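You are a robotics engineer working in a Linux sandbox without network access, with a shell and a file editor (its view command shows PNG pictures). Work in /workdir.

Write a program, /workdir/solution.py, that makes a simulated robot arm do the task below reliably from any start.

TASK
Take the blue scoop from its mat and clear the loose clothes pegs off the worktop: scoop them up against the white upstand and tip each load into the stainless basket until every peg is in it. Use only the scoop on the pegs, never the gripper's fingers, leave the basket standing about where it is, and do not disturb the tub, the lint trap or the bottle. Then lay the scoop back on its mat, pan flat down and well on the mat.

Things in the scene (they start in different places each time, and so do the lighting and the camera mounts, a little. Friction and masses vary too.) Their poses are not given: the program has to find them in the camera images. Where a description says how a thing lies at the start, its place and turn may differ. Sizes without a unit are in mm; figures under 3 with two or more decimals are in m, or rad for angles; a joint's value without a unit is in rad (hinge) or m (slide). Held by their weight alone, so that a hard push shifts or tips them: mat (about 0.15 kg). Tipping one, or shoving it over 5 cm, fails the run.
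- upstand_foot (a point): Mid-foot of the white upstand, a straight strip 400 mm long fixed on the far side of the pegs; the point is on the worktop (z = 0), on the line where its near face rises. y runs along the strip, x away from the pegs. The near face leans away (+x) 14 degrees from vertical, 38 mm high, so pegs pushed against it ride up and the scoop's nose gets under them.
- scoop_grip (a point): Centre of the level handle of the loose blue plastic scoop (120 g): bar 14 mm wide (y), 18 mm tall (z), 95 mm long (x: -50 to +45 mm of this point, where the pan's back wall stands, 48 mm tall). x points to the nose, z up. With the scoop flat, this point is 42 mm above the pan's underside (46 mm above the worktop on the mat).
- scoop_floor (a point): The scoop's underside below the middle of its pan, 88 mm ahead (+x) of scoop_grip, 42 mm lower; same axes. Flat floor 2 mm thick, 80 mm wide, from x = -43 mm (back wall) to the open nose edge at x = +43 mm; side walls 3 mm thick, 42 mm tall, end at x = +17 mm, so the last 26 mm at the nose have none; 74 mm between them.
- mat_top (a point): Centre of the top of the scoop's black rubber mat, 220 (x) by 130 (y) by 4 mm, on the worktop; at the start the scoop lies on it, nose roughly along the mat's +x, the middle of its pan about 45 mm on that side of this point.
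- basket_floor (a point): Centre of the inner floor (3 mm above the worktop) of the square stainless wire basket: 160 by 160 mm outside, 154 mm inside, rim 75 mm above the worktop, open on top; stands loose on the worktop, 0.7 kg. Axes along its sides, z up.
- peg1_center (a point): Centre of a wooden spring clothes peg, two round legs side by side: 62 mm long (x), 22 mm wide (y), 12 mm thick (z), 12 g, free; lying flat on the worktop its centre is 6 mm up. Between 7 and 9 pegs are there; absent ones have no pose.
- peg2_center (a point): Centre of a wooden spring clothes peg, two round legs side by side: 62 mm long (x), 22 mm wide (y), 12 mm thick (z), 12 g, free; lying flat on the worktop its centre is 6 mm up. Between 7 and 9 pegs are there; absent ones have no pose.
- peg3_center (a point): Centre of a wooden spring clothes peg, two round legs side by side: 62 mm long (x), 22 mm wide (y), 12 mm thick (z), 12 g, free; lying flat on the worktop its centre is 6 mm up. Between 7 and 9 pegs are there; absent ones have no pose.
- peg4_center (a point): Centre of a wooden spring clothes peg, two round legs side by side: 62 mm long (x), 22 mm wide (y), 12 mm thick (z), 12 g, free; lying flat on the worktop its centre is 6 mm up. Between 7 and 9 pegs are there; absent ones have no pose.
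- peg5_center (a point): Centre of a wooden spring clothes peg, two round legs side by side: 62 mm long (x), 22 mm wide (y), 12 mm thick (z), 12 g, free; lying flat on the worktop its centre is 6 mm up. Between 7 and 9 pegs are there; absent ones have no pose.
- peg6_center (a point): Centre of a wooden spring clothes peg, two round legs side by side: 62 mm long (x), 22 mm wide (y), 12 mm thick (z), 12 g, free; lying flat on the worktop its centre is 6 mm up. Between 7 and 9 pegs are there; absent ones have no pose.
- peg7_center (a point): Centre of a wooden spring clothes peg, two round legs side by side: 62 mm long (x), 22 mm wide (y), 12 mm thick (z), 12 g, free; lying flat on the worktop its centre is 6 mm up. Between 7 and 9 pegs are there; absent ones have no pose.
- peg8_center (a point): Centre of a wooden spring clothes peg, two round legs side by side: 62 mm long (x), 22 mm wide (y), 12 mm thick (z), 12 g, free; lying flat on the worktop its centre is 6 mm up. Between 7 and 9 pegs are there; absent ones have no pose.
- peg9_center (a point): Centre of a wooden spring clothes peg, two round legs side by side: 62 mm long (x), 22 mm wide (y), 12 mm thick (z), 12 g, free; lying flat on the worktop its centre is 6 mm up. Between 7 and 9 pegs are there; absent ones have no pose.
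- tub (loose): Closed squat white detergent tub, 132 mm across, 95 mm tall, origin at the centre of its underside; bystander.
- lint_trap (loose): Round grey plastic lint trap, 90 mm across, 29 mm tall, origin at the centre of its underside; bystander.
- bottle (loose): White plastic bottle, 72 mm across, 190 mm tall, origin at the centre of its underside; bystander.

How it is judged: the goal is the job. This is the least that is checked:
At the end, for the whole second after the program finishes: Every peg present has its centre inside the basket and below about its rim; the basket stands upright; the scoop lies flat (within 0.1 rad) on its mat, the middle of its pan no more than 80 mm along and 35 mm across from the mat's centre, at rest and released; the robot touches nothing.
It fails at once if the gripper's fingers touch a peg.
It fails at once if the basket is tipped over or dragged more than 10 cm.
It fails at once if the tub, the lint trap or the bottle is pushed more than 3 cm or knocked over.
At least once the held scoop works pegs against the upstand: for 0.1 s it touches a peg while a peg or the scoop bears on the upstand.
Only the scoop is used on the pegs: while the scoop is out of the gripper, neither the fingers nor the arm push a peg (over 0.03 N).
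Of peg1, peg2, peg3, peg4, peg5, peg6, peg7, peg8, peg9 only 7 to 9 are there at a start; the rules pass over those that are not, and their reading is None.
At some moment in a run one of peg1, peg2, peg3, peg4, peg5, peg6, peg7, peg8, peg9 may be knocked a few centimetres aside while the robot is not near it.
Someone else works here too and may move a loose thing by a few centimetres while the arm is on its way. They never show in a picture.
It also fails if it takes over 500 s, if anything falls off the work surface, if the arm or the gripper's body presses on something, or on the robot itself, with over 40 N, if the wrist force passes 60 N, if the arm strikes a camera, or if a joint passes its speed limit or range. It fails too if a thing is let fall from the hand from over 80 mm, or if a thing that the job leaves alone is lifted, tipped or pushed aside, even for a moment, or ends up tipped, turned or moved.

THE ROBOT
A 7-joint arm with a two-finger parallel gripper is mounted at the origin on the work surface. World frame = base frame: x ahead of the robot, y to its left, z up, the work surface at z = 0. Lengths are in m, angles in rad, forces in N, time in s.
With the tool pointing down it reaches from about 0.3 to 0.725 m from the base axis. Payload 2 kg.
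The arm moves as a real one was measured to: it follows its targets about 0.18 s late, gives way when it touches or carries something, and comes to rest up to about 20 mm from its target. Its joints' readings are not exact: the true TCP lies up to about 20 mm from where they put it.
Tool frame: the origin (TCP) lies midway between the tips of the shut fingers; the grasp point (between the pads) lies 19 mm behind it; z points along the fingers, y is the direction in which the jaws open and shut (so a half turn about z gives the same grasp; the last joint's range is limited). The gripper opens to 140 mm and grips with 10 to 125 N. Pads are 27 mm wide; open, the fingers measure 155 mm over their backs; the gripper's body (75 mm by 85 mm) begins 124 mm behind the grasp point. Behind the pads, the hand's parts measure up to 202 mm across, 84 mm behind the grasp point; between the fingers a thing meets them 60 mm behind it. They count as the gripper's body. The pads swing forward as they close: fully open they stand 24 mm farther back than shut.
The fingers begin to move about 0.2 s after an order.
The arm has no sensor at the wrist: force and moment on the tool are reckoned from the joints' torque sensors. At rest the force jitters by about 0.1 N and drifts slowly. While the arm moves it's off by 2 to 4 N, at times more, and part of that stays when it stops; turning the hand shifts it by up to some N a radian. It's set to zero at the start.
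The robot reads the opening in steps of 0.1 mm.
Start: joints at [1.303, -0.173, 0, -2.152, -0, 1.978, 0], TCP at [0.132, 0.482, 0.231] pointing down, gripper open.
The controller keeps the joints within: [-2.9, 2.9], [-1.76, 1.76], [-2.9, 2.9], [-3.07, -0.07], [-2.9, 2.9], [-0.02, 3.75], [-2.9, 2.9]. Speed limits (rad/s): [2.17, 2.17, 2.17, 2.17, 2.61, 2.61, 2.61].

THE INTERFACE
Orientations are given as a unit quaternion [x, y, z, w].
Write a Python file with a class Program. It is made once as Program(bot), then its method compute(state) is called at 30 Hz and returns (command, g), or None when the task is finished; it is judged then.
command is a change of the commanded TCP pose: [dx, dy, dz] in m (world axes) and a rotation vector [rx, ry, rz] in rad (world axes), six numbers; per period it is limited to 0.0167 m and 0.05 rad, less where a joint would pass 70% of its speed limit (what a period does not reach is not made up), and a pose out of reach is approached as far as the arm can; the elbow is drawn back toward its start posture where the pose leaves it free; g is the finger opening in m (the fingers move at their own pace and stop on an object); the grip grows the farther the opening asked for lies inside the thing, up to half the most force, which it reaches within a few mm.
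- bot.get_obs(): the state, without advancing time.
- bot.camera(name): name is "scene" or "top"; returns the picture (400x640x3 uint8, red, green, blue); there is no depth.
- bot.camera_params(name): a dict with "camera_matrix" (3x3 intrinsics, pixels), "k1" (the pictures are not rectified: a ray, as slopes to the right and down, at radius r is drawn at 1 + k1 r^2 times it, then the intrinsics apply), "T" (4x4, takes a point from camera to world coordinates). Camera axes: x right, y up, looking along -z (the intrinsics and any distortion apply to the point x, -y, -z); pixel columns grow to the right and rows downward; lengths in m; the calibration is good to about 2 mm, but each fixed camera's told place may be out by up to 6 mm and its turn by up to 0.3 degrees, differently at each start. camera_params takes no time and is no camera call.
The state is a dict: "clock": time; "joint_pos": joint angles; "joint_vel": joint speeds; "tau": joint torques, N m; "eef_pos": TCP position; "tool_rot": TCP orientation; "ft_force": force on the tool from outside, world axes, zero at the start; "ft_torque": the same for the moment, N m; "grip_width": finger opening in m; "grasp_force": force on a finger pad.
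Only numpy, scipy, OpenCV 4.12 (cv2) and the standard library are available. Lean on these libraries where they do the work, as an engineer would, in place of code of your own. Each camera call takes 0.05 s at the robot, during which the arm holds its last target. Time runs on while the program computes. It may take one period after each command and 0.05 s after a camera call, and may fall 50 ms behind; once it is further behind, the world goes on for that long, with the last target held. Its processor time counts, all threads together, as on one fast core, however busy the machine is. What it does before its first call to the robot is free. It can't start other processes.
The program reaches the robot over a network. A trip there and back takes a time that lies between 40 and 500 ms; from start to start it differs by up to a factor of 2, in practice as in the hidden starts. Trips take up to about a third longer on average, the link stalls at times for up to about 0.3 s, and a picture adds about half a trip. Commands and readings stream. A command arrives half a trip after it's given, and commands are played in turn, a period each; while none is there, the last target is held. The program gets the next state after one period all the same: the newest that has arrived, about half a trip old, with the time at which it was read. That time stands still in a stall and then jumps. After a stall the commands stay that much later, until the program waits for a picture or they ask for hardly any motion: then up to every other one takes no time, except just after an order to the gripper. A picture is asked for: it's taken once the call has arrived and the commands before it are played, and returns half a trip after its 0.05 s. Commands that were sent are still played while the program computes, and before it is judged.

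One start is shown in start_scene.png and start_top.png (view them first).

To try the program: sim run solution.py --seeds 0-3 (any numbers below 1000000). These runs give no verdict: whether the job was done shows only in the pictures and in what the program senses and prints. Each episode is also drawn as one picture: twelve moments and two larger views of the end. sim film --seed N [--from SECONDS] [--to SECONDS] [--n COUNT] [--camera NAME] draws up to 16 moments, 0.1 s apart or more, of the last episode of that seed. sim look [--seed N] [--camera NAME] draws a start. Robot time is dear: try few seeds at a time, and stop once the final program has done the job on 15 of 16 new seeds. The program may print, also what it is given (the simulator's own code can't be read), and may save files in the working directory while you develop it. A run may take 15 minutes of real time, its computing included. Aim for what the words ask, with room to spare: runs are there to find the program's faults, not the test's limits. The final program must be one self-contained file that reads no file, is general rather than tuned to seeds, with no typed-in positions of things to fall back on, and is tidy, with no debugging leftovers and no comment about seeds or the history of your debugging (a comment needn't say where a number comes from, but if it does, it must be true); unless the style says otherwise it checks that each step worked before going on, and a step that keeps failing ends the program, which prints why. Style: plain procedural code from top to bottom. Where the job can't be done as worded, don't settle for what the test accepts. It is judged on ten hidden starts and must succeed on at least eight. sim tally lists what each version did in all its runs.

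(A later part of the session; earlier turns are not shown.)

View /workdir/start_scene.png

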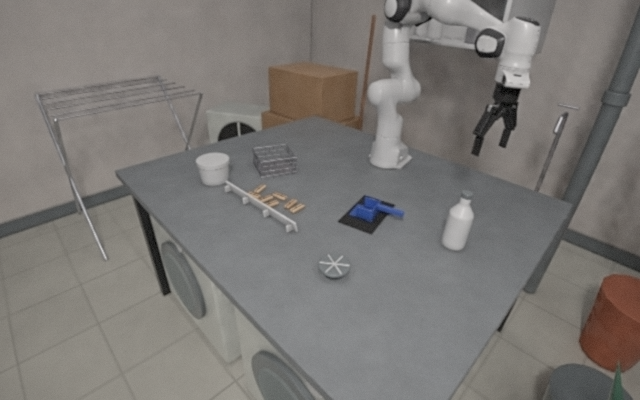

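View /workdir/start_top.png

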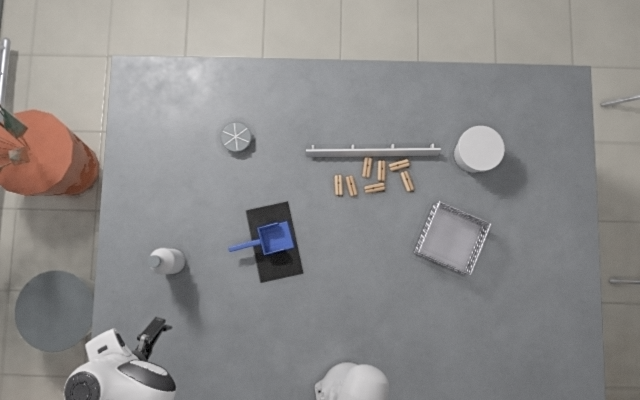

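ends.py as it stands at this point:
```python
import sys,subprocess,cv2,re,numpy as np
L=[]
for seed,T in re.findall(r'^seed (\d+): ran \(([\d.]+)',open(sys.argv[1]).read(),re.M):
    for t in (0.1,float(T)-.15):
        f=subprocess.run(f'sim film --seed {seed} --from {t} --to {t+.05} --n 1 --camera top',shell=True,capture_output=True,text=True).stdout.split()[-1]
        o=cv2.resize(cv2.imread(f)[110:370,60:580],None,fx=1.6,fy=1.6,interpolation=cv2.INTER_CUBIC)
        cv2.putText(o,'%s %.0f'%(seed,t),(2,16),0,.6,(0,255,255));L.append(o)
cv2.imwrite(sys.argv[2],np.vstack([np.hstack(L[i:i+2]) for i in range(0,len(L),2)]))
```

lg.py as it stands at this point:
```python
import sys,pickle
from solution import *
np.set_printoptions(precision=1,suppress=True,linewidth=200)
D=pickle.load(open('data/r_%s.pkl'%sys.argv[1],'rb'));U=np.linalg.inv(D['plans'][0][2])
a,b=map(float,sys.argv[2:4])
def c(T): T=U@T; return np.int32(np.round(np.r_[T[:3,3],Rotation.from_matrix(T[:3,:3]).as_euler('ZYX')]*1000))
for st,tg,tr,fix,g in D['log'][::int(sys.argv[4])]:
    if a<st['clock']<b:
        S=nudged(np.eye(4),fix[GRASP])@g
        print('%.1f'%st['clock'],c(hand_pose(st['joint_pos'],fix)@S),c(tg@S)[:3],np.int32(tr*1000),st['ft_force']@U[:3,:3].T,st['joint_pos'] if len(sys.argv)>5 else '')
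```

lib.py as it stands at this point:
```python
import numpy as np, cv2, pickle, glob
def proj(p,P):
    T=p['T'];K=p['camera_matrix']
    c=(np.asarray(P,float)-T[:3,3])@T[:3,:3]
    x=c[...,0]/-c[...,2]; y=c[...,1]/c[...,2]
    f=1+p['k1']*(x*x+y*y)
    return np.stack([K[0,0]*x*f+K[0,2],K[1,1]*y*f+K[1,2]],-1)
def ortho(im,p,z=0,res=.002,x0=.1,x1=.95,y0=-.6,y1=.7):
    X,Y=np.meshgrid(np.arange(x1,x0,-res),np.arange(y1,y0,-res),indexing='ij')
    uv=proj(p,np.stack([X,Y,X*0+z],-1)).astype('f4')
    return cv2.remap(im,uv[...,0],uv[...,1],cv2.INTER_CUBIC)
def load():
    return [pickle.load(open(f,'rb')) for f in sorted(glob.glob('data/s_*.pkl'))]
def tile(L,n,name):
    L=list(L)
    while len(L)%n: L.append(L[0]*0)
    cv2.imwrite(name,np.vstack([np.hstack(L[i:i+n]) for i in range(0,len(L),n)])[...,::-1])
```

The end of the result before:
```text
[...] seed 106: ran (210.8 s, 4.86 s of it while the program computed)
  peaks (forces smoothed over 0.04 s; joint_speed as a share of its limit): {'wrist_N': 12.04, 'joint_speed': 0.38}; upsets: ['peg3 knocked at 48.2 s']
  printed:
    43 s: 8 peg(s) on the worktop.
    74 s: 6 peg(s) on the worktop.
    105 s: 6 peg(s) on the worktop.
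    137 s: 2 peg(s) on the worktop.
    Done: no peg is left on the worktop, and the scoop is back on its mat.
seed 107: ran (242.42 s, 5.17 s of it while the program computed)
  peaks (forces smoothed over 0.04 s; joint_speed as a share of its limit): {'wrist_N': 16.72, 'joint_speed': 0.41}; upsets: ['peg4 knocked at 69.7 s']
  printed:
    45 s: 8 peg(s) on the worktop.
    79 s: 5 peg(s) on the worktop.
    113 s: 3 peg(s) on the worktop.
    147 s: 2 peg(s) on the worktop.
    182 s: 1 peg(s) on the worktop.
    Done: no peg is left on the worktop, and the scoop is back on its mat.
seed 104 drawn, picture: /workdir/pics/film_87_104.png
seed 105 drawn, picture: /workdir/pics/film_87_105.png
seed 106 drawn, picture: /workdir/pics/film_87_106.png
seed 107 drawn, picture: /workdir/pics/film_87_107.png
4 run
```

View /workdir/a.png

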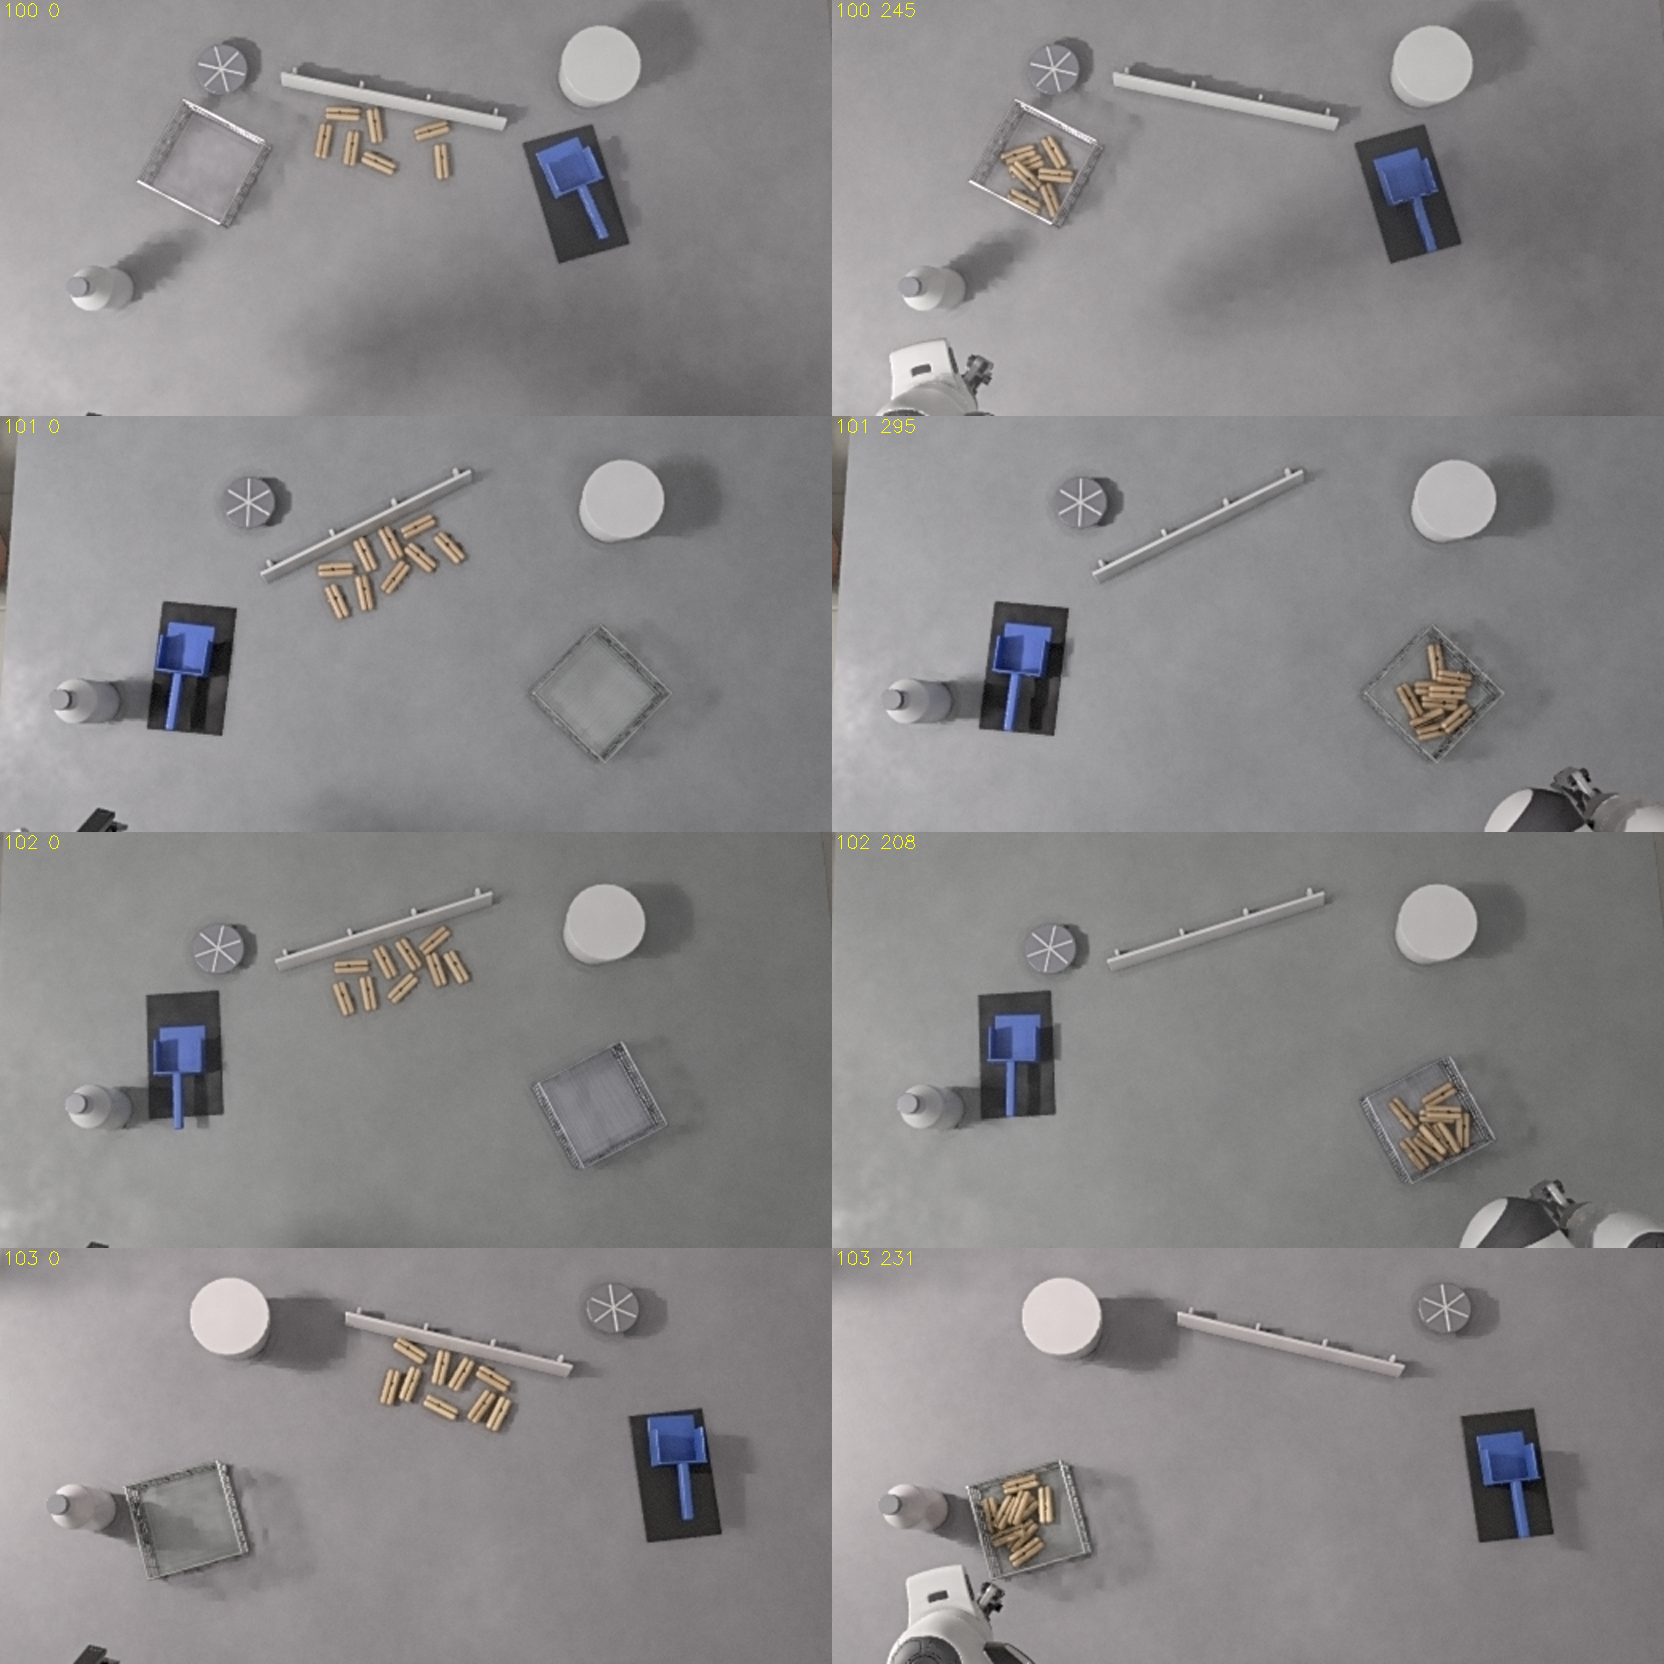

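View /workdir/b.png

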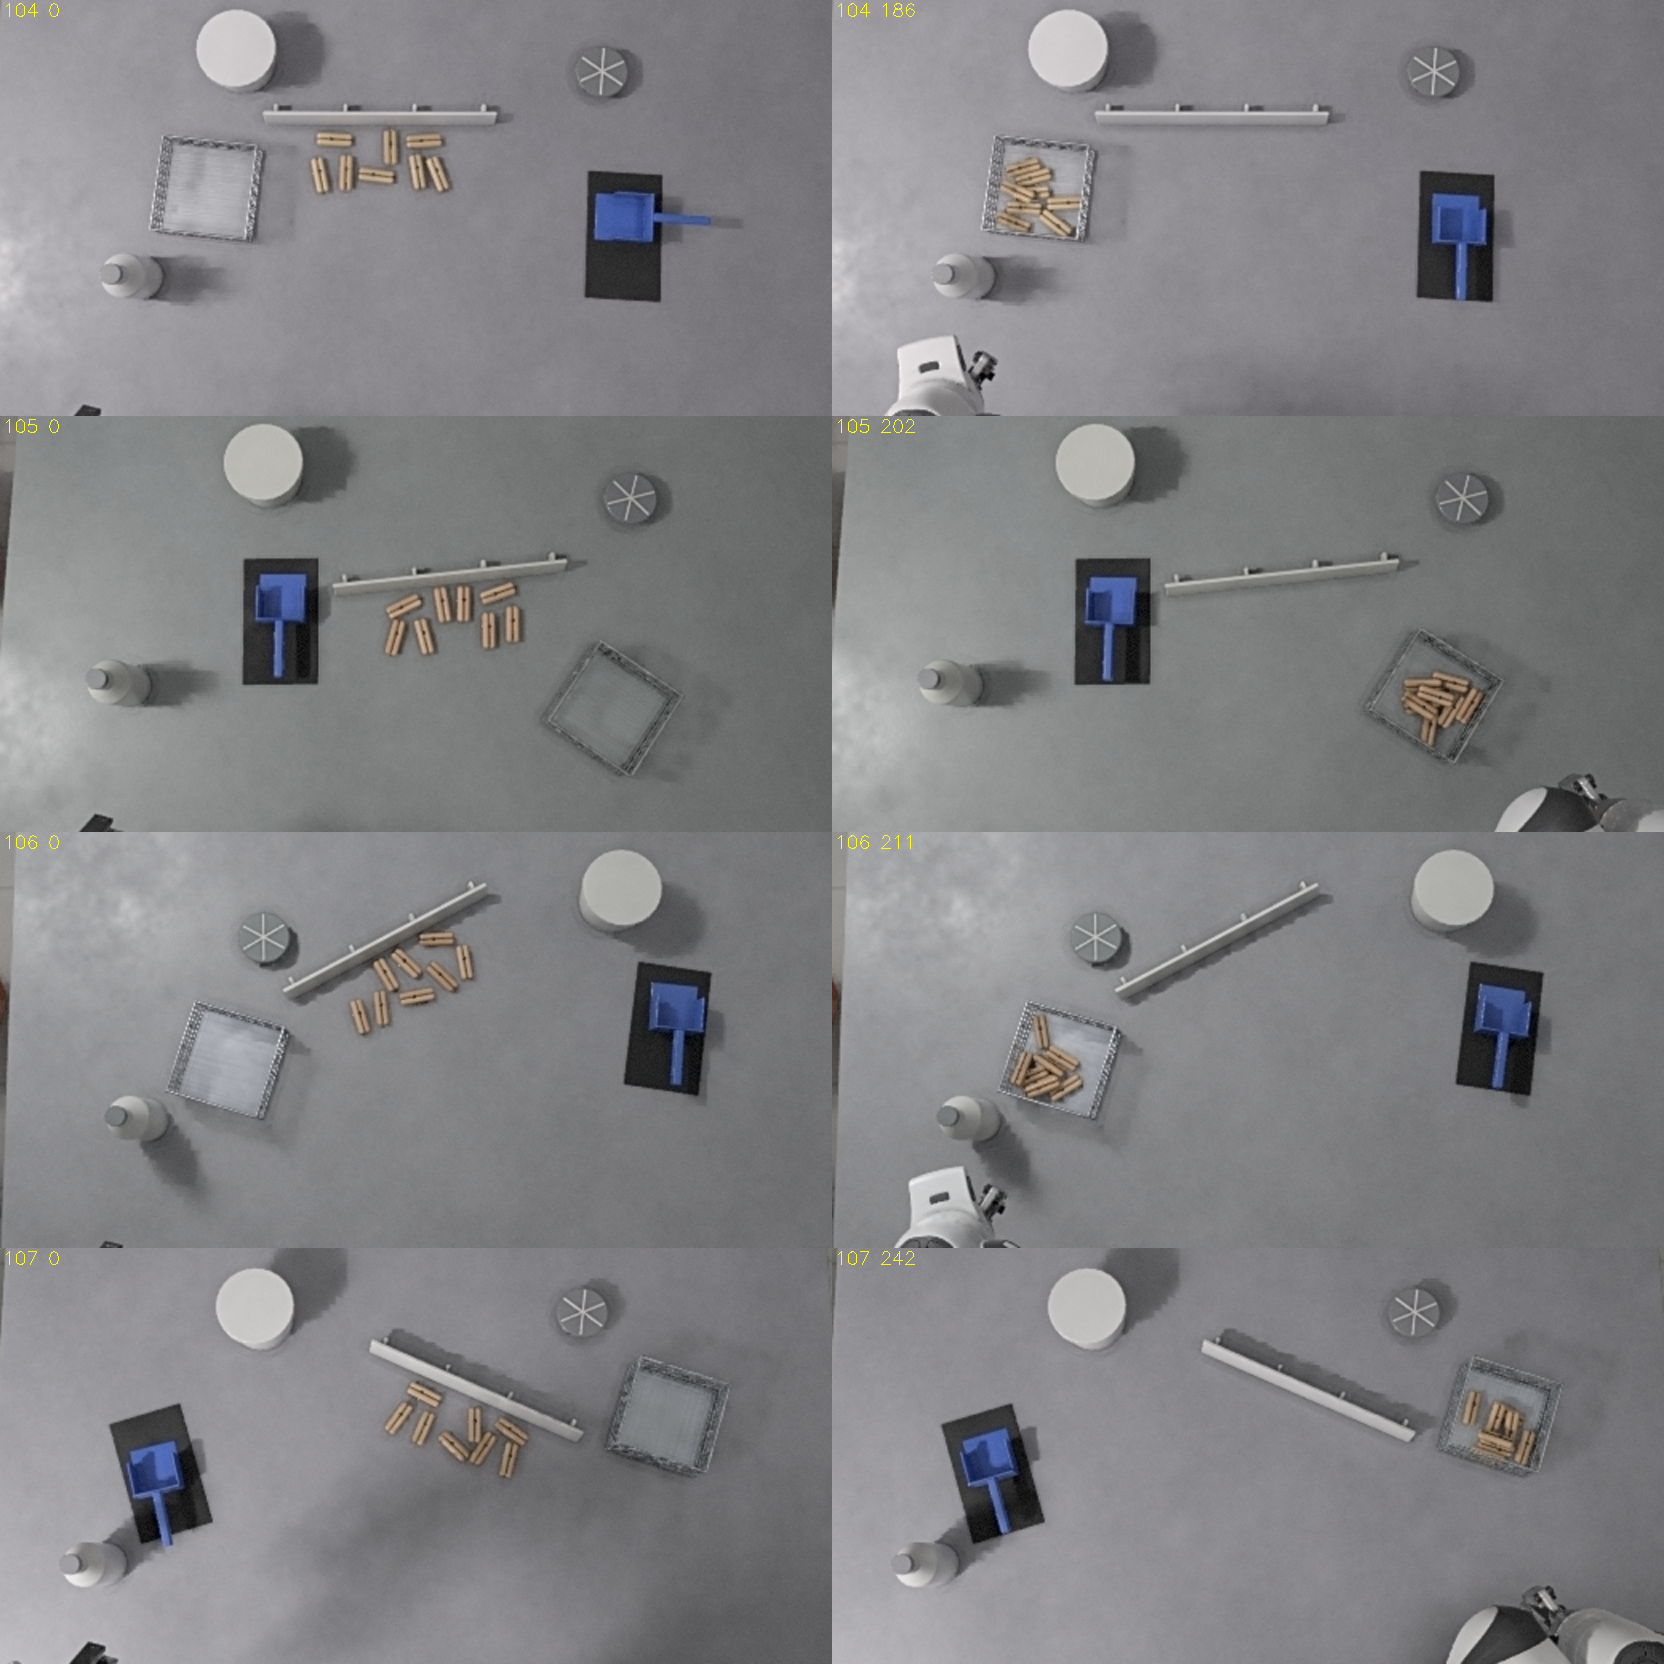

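```bash
cd /workdir; sim run solution.py --seeds 108-111 > f3.txt; sim run solution.py --seeds 112-115 > f4.txt; cat f3.txt f4.txt; python3 ends.py f3.txt a.png; python3 ends.py f4.txt b.png
```

View /workdir/a.png

View /workdir/b.png

```text
seed 108: ran (208.87 s, 4.75 s of it while the program computed)
  peaks (forces smoothed over 0.04 s; joint_speed as a share of its limit): {'wrist_N': 20.35, 'joint_speed': 0.31}; upsets: ['basket was moved 27 mm at 63.6 s', 'peg4 knocked at 64.9 s']
  printed:
    42 s: 8 peg(s) on the worktop.
    73 s: 6 peg(s) on the worktop.
    114 s: 4 peg(s) on the worktop.
    145 s: 2 peg(s) on the worktop.
    Done: no peg is left on the worktop, and the scoop is back on its mat.
seed 109: ran (241.65 s, 5.2 s of it while the program computed)
  peaks (forces smoothed over 0.04 s; joint_speed as a share of its limit): {'wrist_N': 14.19, 'joint_speed': 0.42}
  printed:
    41 s: 9 peg(s) on the worktop.
    71 s: 7 peg(s) on the worktop.
    105 s: 5 peg(s) on the worktop.
    136 s: 2 peg(s) on the worktop.
    173 s: 1 peg(s) on the worktop.
    Done: no peg is left on the worktop, and the scoop is back on its mat.
seed 110: ran (215.77 s, 5.35 s of it while the program computed)
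  peaks (forces smoothed over 0.04 s; joint_speed as a share of its limit): {'wrist_N': 10.93, 'joint_speed': 0.32}; upsets: ['peg6 knocked at 56.2 s']
  printed:
    39 s: 8 peg(s) on the worktop.
    67 s: 6 peg(s) on the worktop.
    97 s: 4 peg(s) on the worktop.
    128 s: 2 peg(s) on the worktop.
    159 s: 1 peg(s) on the worktop.
    Done: no peg is left on the worktop, and the scoop is back on its mat.
seed 111: ran (249.19 s, 6.07 s of it while the program computed)
  peaks (forces smoothed over 0.04 s; joint_speed as a share of its limit): {'wrist_N': 16.21, 'joint_speed': 0.38}; upsets: ['peg1 knocked at 13.7 s']
  printed:
    40 s: 9 peg(s) on the worktop.
    71 s: 9 peg(s) on the worktop.
    102 s: 6 peg(s) on the worktop.
    132 s: 5 peg(s) on the worktop.
    160 s: 4 peg(s) on the worktop.
    192 s: 2 peg(s) on the worktop.
    Done: no peg is left on the worktop, and the scoop is back on its mat.
seed 108 drawn, picture: /workdir/pics/film_91_108.png
seed 109 drawn, picture: /workdir/pics/film_91_109.png
seed 110 drawn, picture: /workdir/pics/film_91_110.png
seed 111 drawn, picture: /workdir/pics/film_91_111.png
4 run
seed 112: ran (240.36 s, 5.72 s of it while the program computed)
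  peaks (forces smoothed over 0.04 s; joint_speed as a share of its limit): {'wrist_N': 15.02, 'joint_speed': 0.4}; upsets: ['peg2 knocked at 57.5 s']
  printed:
    42 s: 8 peg(s) on the worktop.
    81 s: 6 peg(s) on the worktop.
    114 s: 5 peg(s) on the worktop.
    147 s: 3 peg(s) on the worktop.
    180 s: 1 peg(s) on the worktop.
    Done: no peg is left on the worktop, and the scoop is back on its mat.
seed 113: ran (213.81 s, 4.45 s of it while the program computed)
  peaks (forces smoothed over 0.04 s; joint_speed as a share of its limit): {'wrist_N': 13.65, 'joint_speed': 0.3}
  printed:
    44 s: 7 peg(s) on the worktop.
    74 s: 6 peg(s) on the worktop.
    120 s: 4 peg(s) on the worktop.
    151 s: 2 peg(s) on the worktop.
    Done: no peg is left on the worktop, and the scoop is back on its mat.
seed 114: ran (204.26 s, 5.03 s of it while the program computed)
  peaks (forces smoothed over 0.04 s; joint_speed as a share of its limit): {'wrist_N': 12.55, 'joint_speed': 0.3}; upsets: ['peg2 knocked at 9.5 s']
  printed:
    41 s: 7 peg(s) on the worktop.
    70 s: 4 peg(s) on the worktop.
    106 s: 3 peg(s) on the worktop.
    139 s: 1 peg(s) on the worktop.
    Done: no peg is left on the worktop, and the scoop is back on its mat.
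seed 115: ran (237.24 s, 5.02 s of it while the program computed)
  peaks (forces smoothed over 0.04 s; joint_speed as a share of its limit): {'wrist_N': 9.44, 'joint_speed': 0.46}; upsets: ['peg1 knocked at 36.5 s']
  printed:
    43 s: 8 peg(s) on the worktop.
    75 s: 7 peg(s) on the worktop.
    106 s: 6 peg(s) on the worktop.
    141 s: 5 peg(s) on the worktop.
    175 s: 4 peg(s) on the worktop.
    Done: no peg is left on the worktop, and the scoop is back on its mat.
seed 112 drawn, picture: /workdir/pics/film_95_112.png
seed 113 drawn, picture: /workdir/pics/film_95_113.png
seed 114 drawn, picture: /workdir/pics/film_95_114.png
seed 115 drawn, picture: /workdir/pics/film_95_115.png
4 run
```

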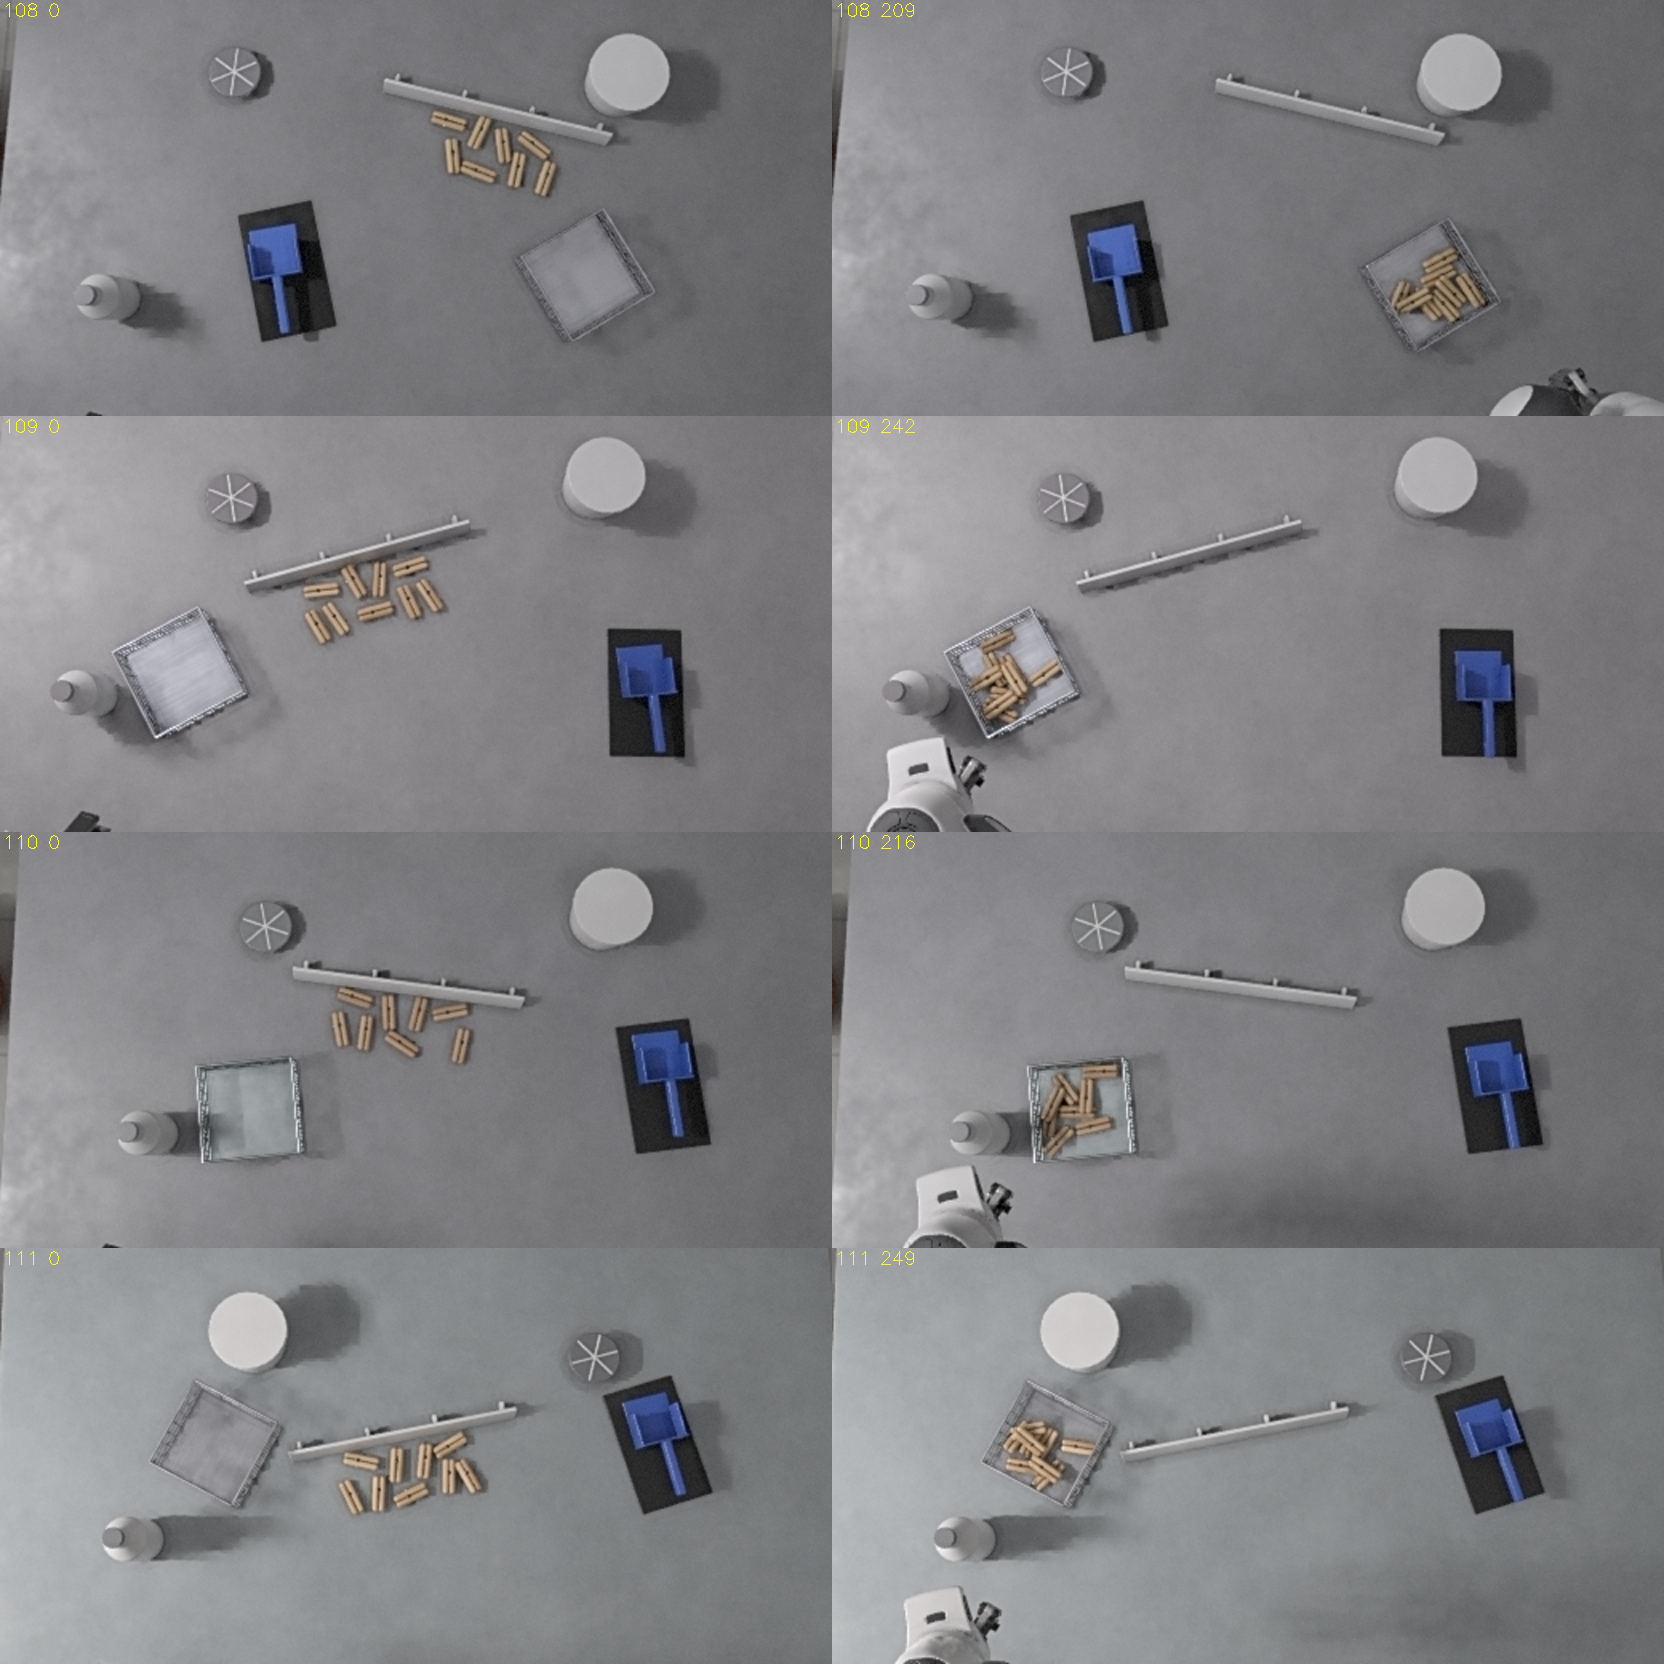

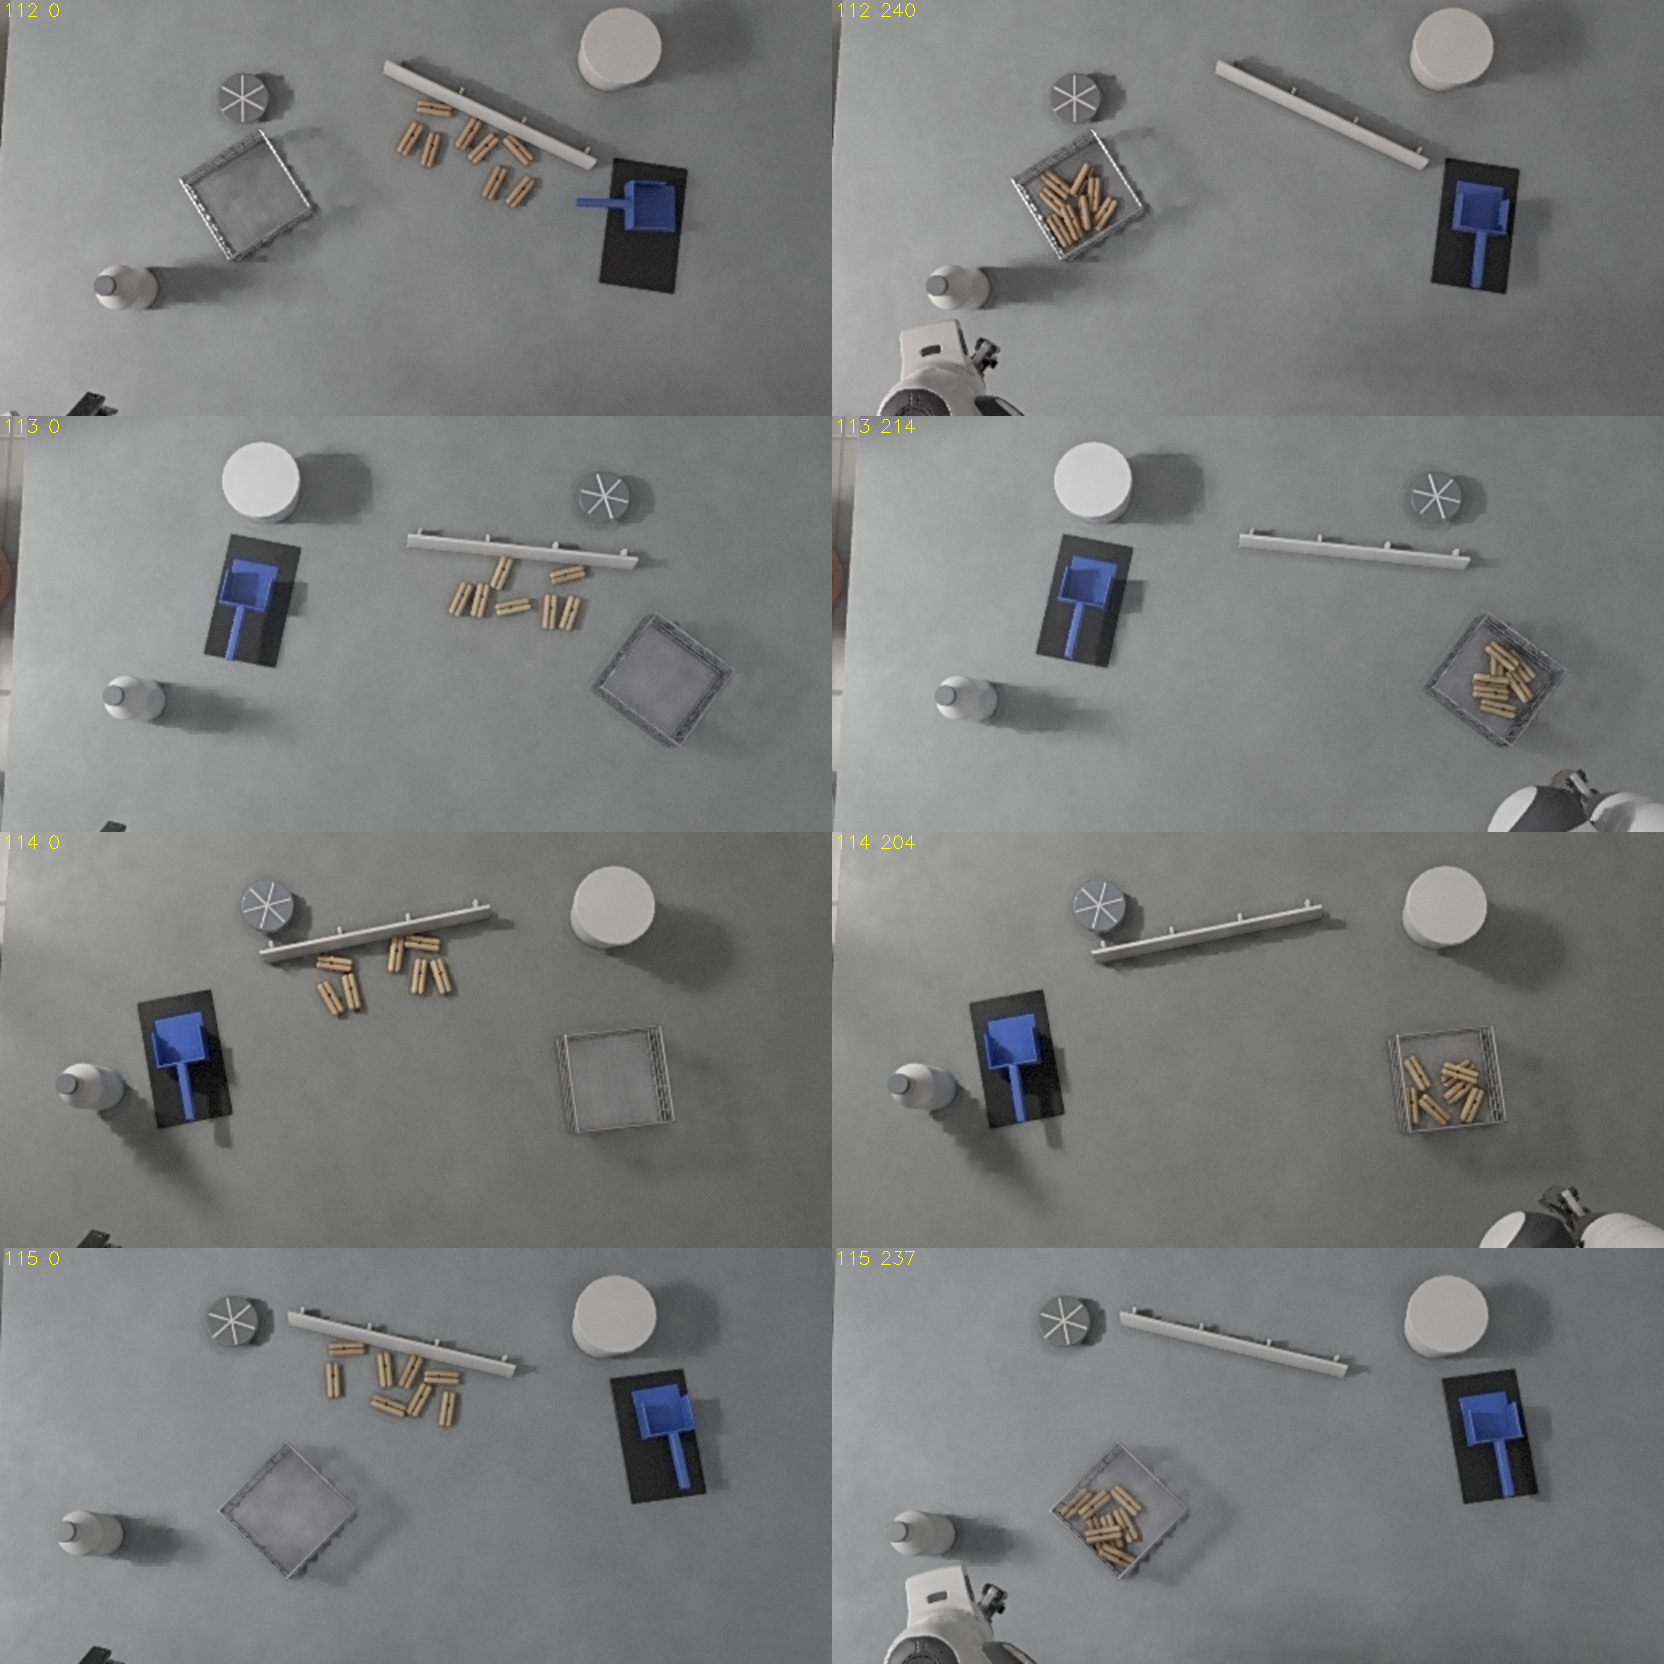

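```bash
cd /workdir; grep -nE 'note\(|seed|pickle|open\(|TODO' solution.py; python3 - <<'E'
import re,ast
s=open('solution.py').read();t=ast.parse(s)
n=[x.name for x in t.body if hasattr(x,'name')]+[x.targets[0].id for x in t.body if isinstance(x,ast.Assign) and hasattr(x.targets[0],'id')]+[a.asname or a.name for x in t.body if isinstance(x,(ast.Import,ast.ImportFrom)) for a in x.names]
print('unused:',[k for k in n if len(re.findall(r'\b%s\b'%k,s))<2],len(s.splitlines()))
E
sim tally | tail -4 | cut -c1-300
```

```text
unused: ['Program'] 1073
version 10, exp.py: 4 runs, on seeds 31,42,44,50; peak wrist force 19 N, highest fall 59 mm, largest shift of a thing to be left alone 0 mm
version 11, exp2.py: 2 runs, on seeds 4,6; peak wrist force 16 N, highest fall 80 mm, largest shift of a thing to be left alone 0 mm
version 12, exp.py: 2 runs, on seeds 42,50; peak wrist force 21 N, highest fall 46 mm, largest shift of a thing to be left alone 0 mm
version 13, solution.py as it stands: 16 runs, on seeds 100-115; peak wrist force 20 N, highest fall 86 mm, largest shift of a thing to be left alone 0 mm
```

```bash
cd /workdir; sim tally; sim tally --help
```

```text
versions 1-1: 12 runs
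version 2, exp.py: 1 runs, on seeds 1; peak wrist force 9 N, highest fall 0 mm, largest shift of a thing to be left alone 0 mm
version 3, exp.py: 1 runs, on seeds 1; peak wrist force 14 N, highest fall 48 mm, largest shift of a thing to be left alone 0 mm
version 4, exp.py: 4 runs, on seeds 2-5; peak wrist force 28 N, highest fall 51 mm, largest shift of a thing to be left alone 0 mm
version 5, exp.py: 4 runs, on seeds 2-5; peak wrist force 26 N, highest fall 70 mm, largest shift of a thing to be left alone 0 mm
version 6, exp2.py: 1 runs, on seeds 9; peak wrist force 18 N, highest fall 39 mm, largest shift of a thing to be left alone 10 mm
version 7, exp.py: 4 runs, on seeds 4,6-8; peak wrist force 23 N, highest fall 82 mm, largest shift of a thing to be left alone 0 mm
version 8, grab.py: 40 runs, on seeds 20-59; peak wrist force 0 N, highest fall 0 mm, largest shift of a thing to be left alone 0 mm
version 9, exp.py: 4 runs, on seeds 21,42,46,50; peak wrist force 21 N, highest fall 78 mm, largest shift of a thing to be left alone 0 mm
version 10, exp.py: 4 runs, on seeds 31,42,44,50; peak wrist force 19 N, highest fall 59 mm, largest shift of a thing to be left alone 0 mm
version 11, exp2.py: 2 runs, on seeds 4,6; peak wrist force 16 N, highest fall 80 mm, largest shift of a thing to be left alone 0 mm
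version 12, exp.py: 2 runs, on seeds 42,50; peak wrist force 21 N, highest fall 46 mm, largest shift of a thing to be left alone 0 mm
version 13, solution.py as it stands: 16 runs, on seeds 100-115; peak wrist force 20 N, highest fall 86 mm, largest shift of a thing to be left alone 0 mm
usage: sim tally [-h] [program]

positional arguments:
  program

options:
  -h, --help  show this help message and exit
```

```bash
cd /workdir; python3 lg.py 51675 58 71 9 | cut -c1-60; python3 - <<'E'
from lib import *
D=pickle.load(open('data/r_72954.pkl','rb'))
T=[q for q in D['pics'] if q['name']=='top']
a=T[0]['im'].astype(int);L=[]
for t in (0,50,79,133,271,369):
    q=min(T,key=lambda q:abs(q['st']['clock']-t));print(q['st']['clock'])
    o=q['im'] if t==0 else np.clip(128+2*(q['im']-a),0,255).astype('u1')
    L.append(cv2.resize(o[90:310,110:560],None,fx=1.8,fy=1.8))
tile(L,2,'a.png')
E
```

View /workdir/a.png

```text
58.1 [-48   5  19   4 -95   5] [-60   3  26] [  3   0   5   
58.4 [-57   5  20   5 -95   4] [-60   3  26] [  3   0   6   
59.3 [ -58    4   25    5 -101    2] [-60   3  26] [  3   0 
59.6 [ -58    4   25    5 -101    2] [-60   3  42] [  2  -1 
59.9 [ -57    4   27    5 -105    0] [-60   3  82] [  1  -1 
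60.2 [ -53    2   52    5 -124   -6] [-62  -6 108] [  0  -1 
60.5 [ -55    4   88    6 -129   -4] [-70 -27 111] [ -1  -1 
60.8 [ -59   -8  114  -79 -133    6] [-80 -48 112] [-2 -2  8
61.1 [ -66  -31  114 -218 -125   12] [-94 -69 113] [-4 -2  8
61.4 [ -78  -54  112 -375 -116   10] [-110  -88  114] [-5 -1
61.7 [ -93  -73  112 -523 -113    6] [-128 -106  115] [ -6  
62.0 [-109  -90  113 -658 -114    2] [-149 -121  115] [ -7  
62.3 [-130 -107  114 -818 -119   -1] [-171 -134  116] [ -8  
62.6 [-152 -122  115 -966 -124   -2] [-195 -145  117] [ -8  
62.9 [ -173  -134   116 -1107  -129    -2] [-220 -152  118] 
63.2 [ -198  -144   117 -1265  -134    -2] [-245 -157  119] 
63.5 [ -223  -151   118 -1411  -138    -2] [-269 -158  120] 
63.8 [ -250  -155   118 -1566  -143    -1] [-280 -158  120] 
64.1 [ -272  -156   117 -1688  -147    -1] [-280 -158  120] 
65.0 [ -280  -157   118 -1738  -152     1] [-280 -158  120] 
65.3 [ -280  -157   118 -1738  -152     1] [-280 -157  116] 
65.6 [ -281  -159   120 -1743  -152     0] [-280 -155  105] 
65.9 [ -288  -162   118 -1771   -91     0] [-279 -151   95] 
66.2 [ -291  -160   113 -1779    25     3] [-278 -147   86] 
66.5 [ -288  -153   102 -1776   143     0] [-278 -144   80] 
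66.8 [ -285  -147    92 -1771   274    -4] [-277 -140   75] 
67.1 [ -282  -143    83 -1768   402    -8] [-276 -138   71] 
67.4 [ -279  -140    76 -1767   525   -10] [-276 -137   70] 
67.7 [ -278  -139    72 -1768   655   -12] [-276 -135   70] 
68.0 [ -278  -139    68 -1772   781   -14] [-276 -134   70] 
68.3 [ -276  -139    65 -1774   884   -16] [-276 -134   70] 
68.6 [ -272  -140    62 -1765   921    -8] [-276 -134   70] 
68.9 [ -267  -137    65 -1745   930    12] [-276 -134   70] 
69.6 [ -264  -136    69 -1725   944    39] [-276 -134   71] 
69.9 [ -264  -136    68 -1723   944    39] [-276 -136   81] 
70.3 [ -267  -136    70 -1716   934    31] [-276 -138   99] 
70.5 [ -267  -140    87 -1725   843    10] [-277 -139  117] 
70.9 [ -268  -139   112 -1736   686    -8] [-278 -144  123] 
0.35
56.35
76.4083
131.425
269.3167
369.4
```

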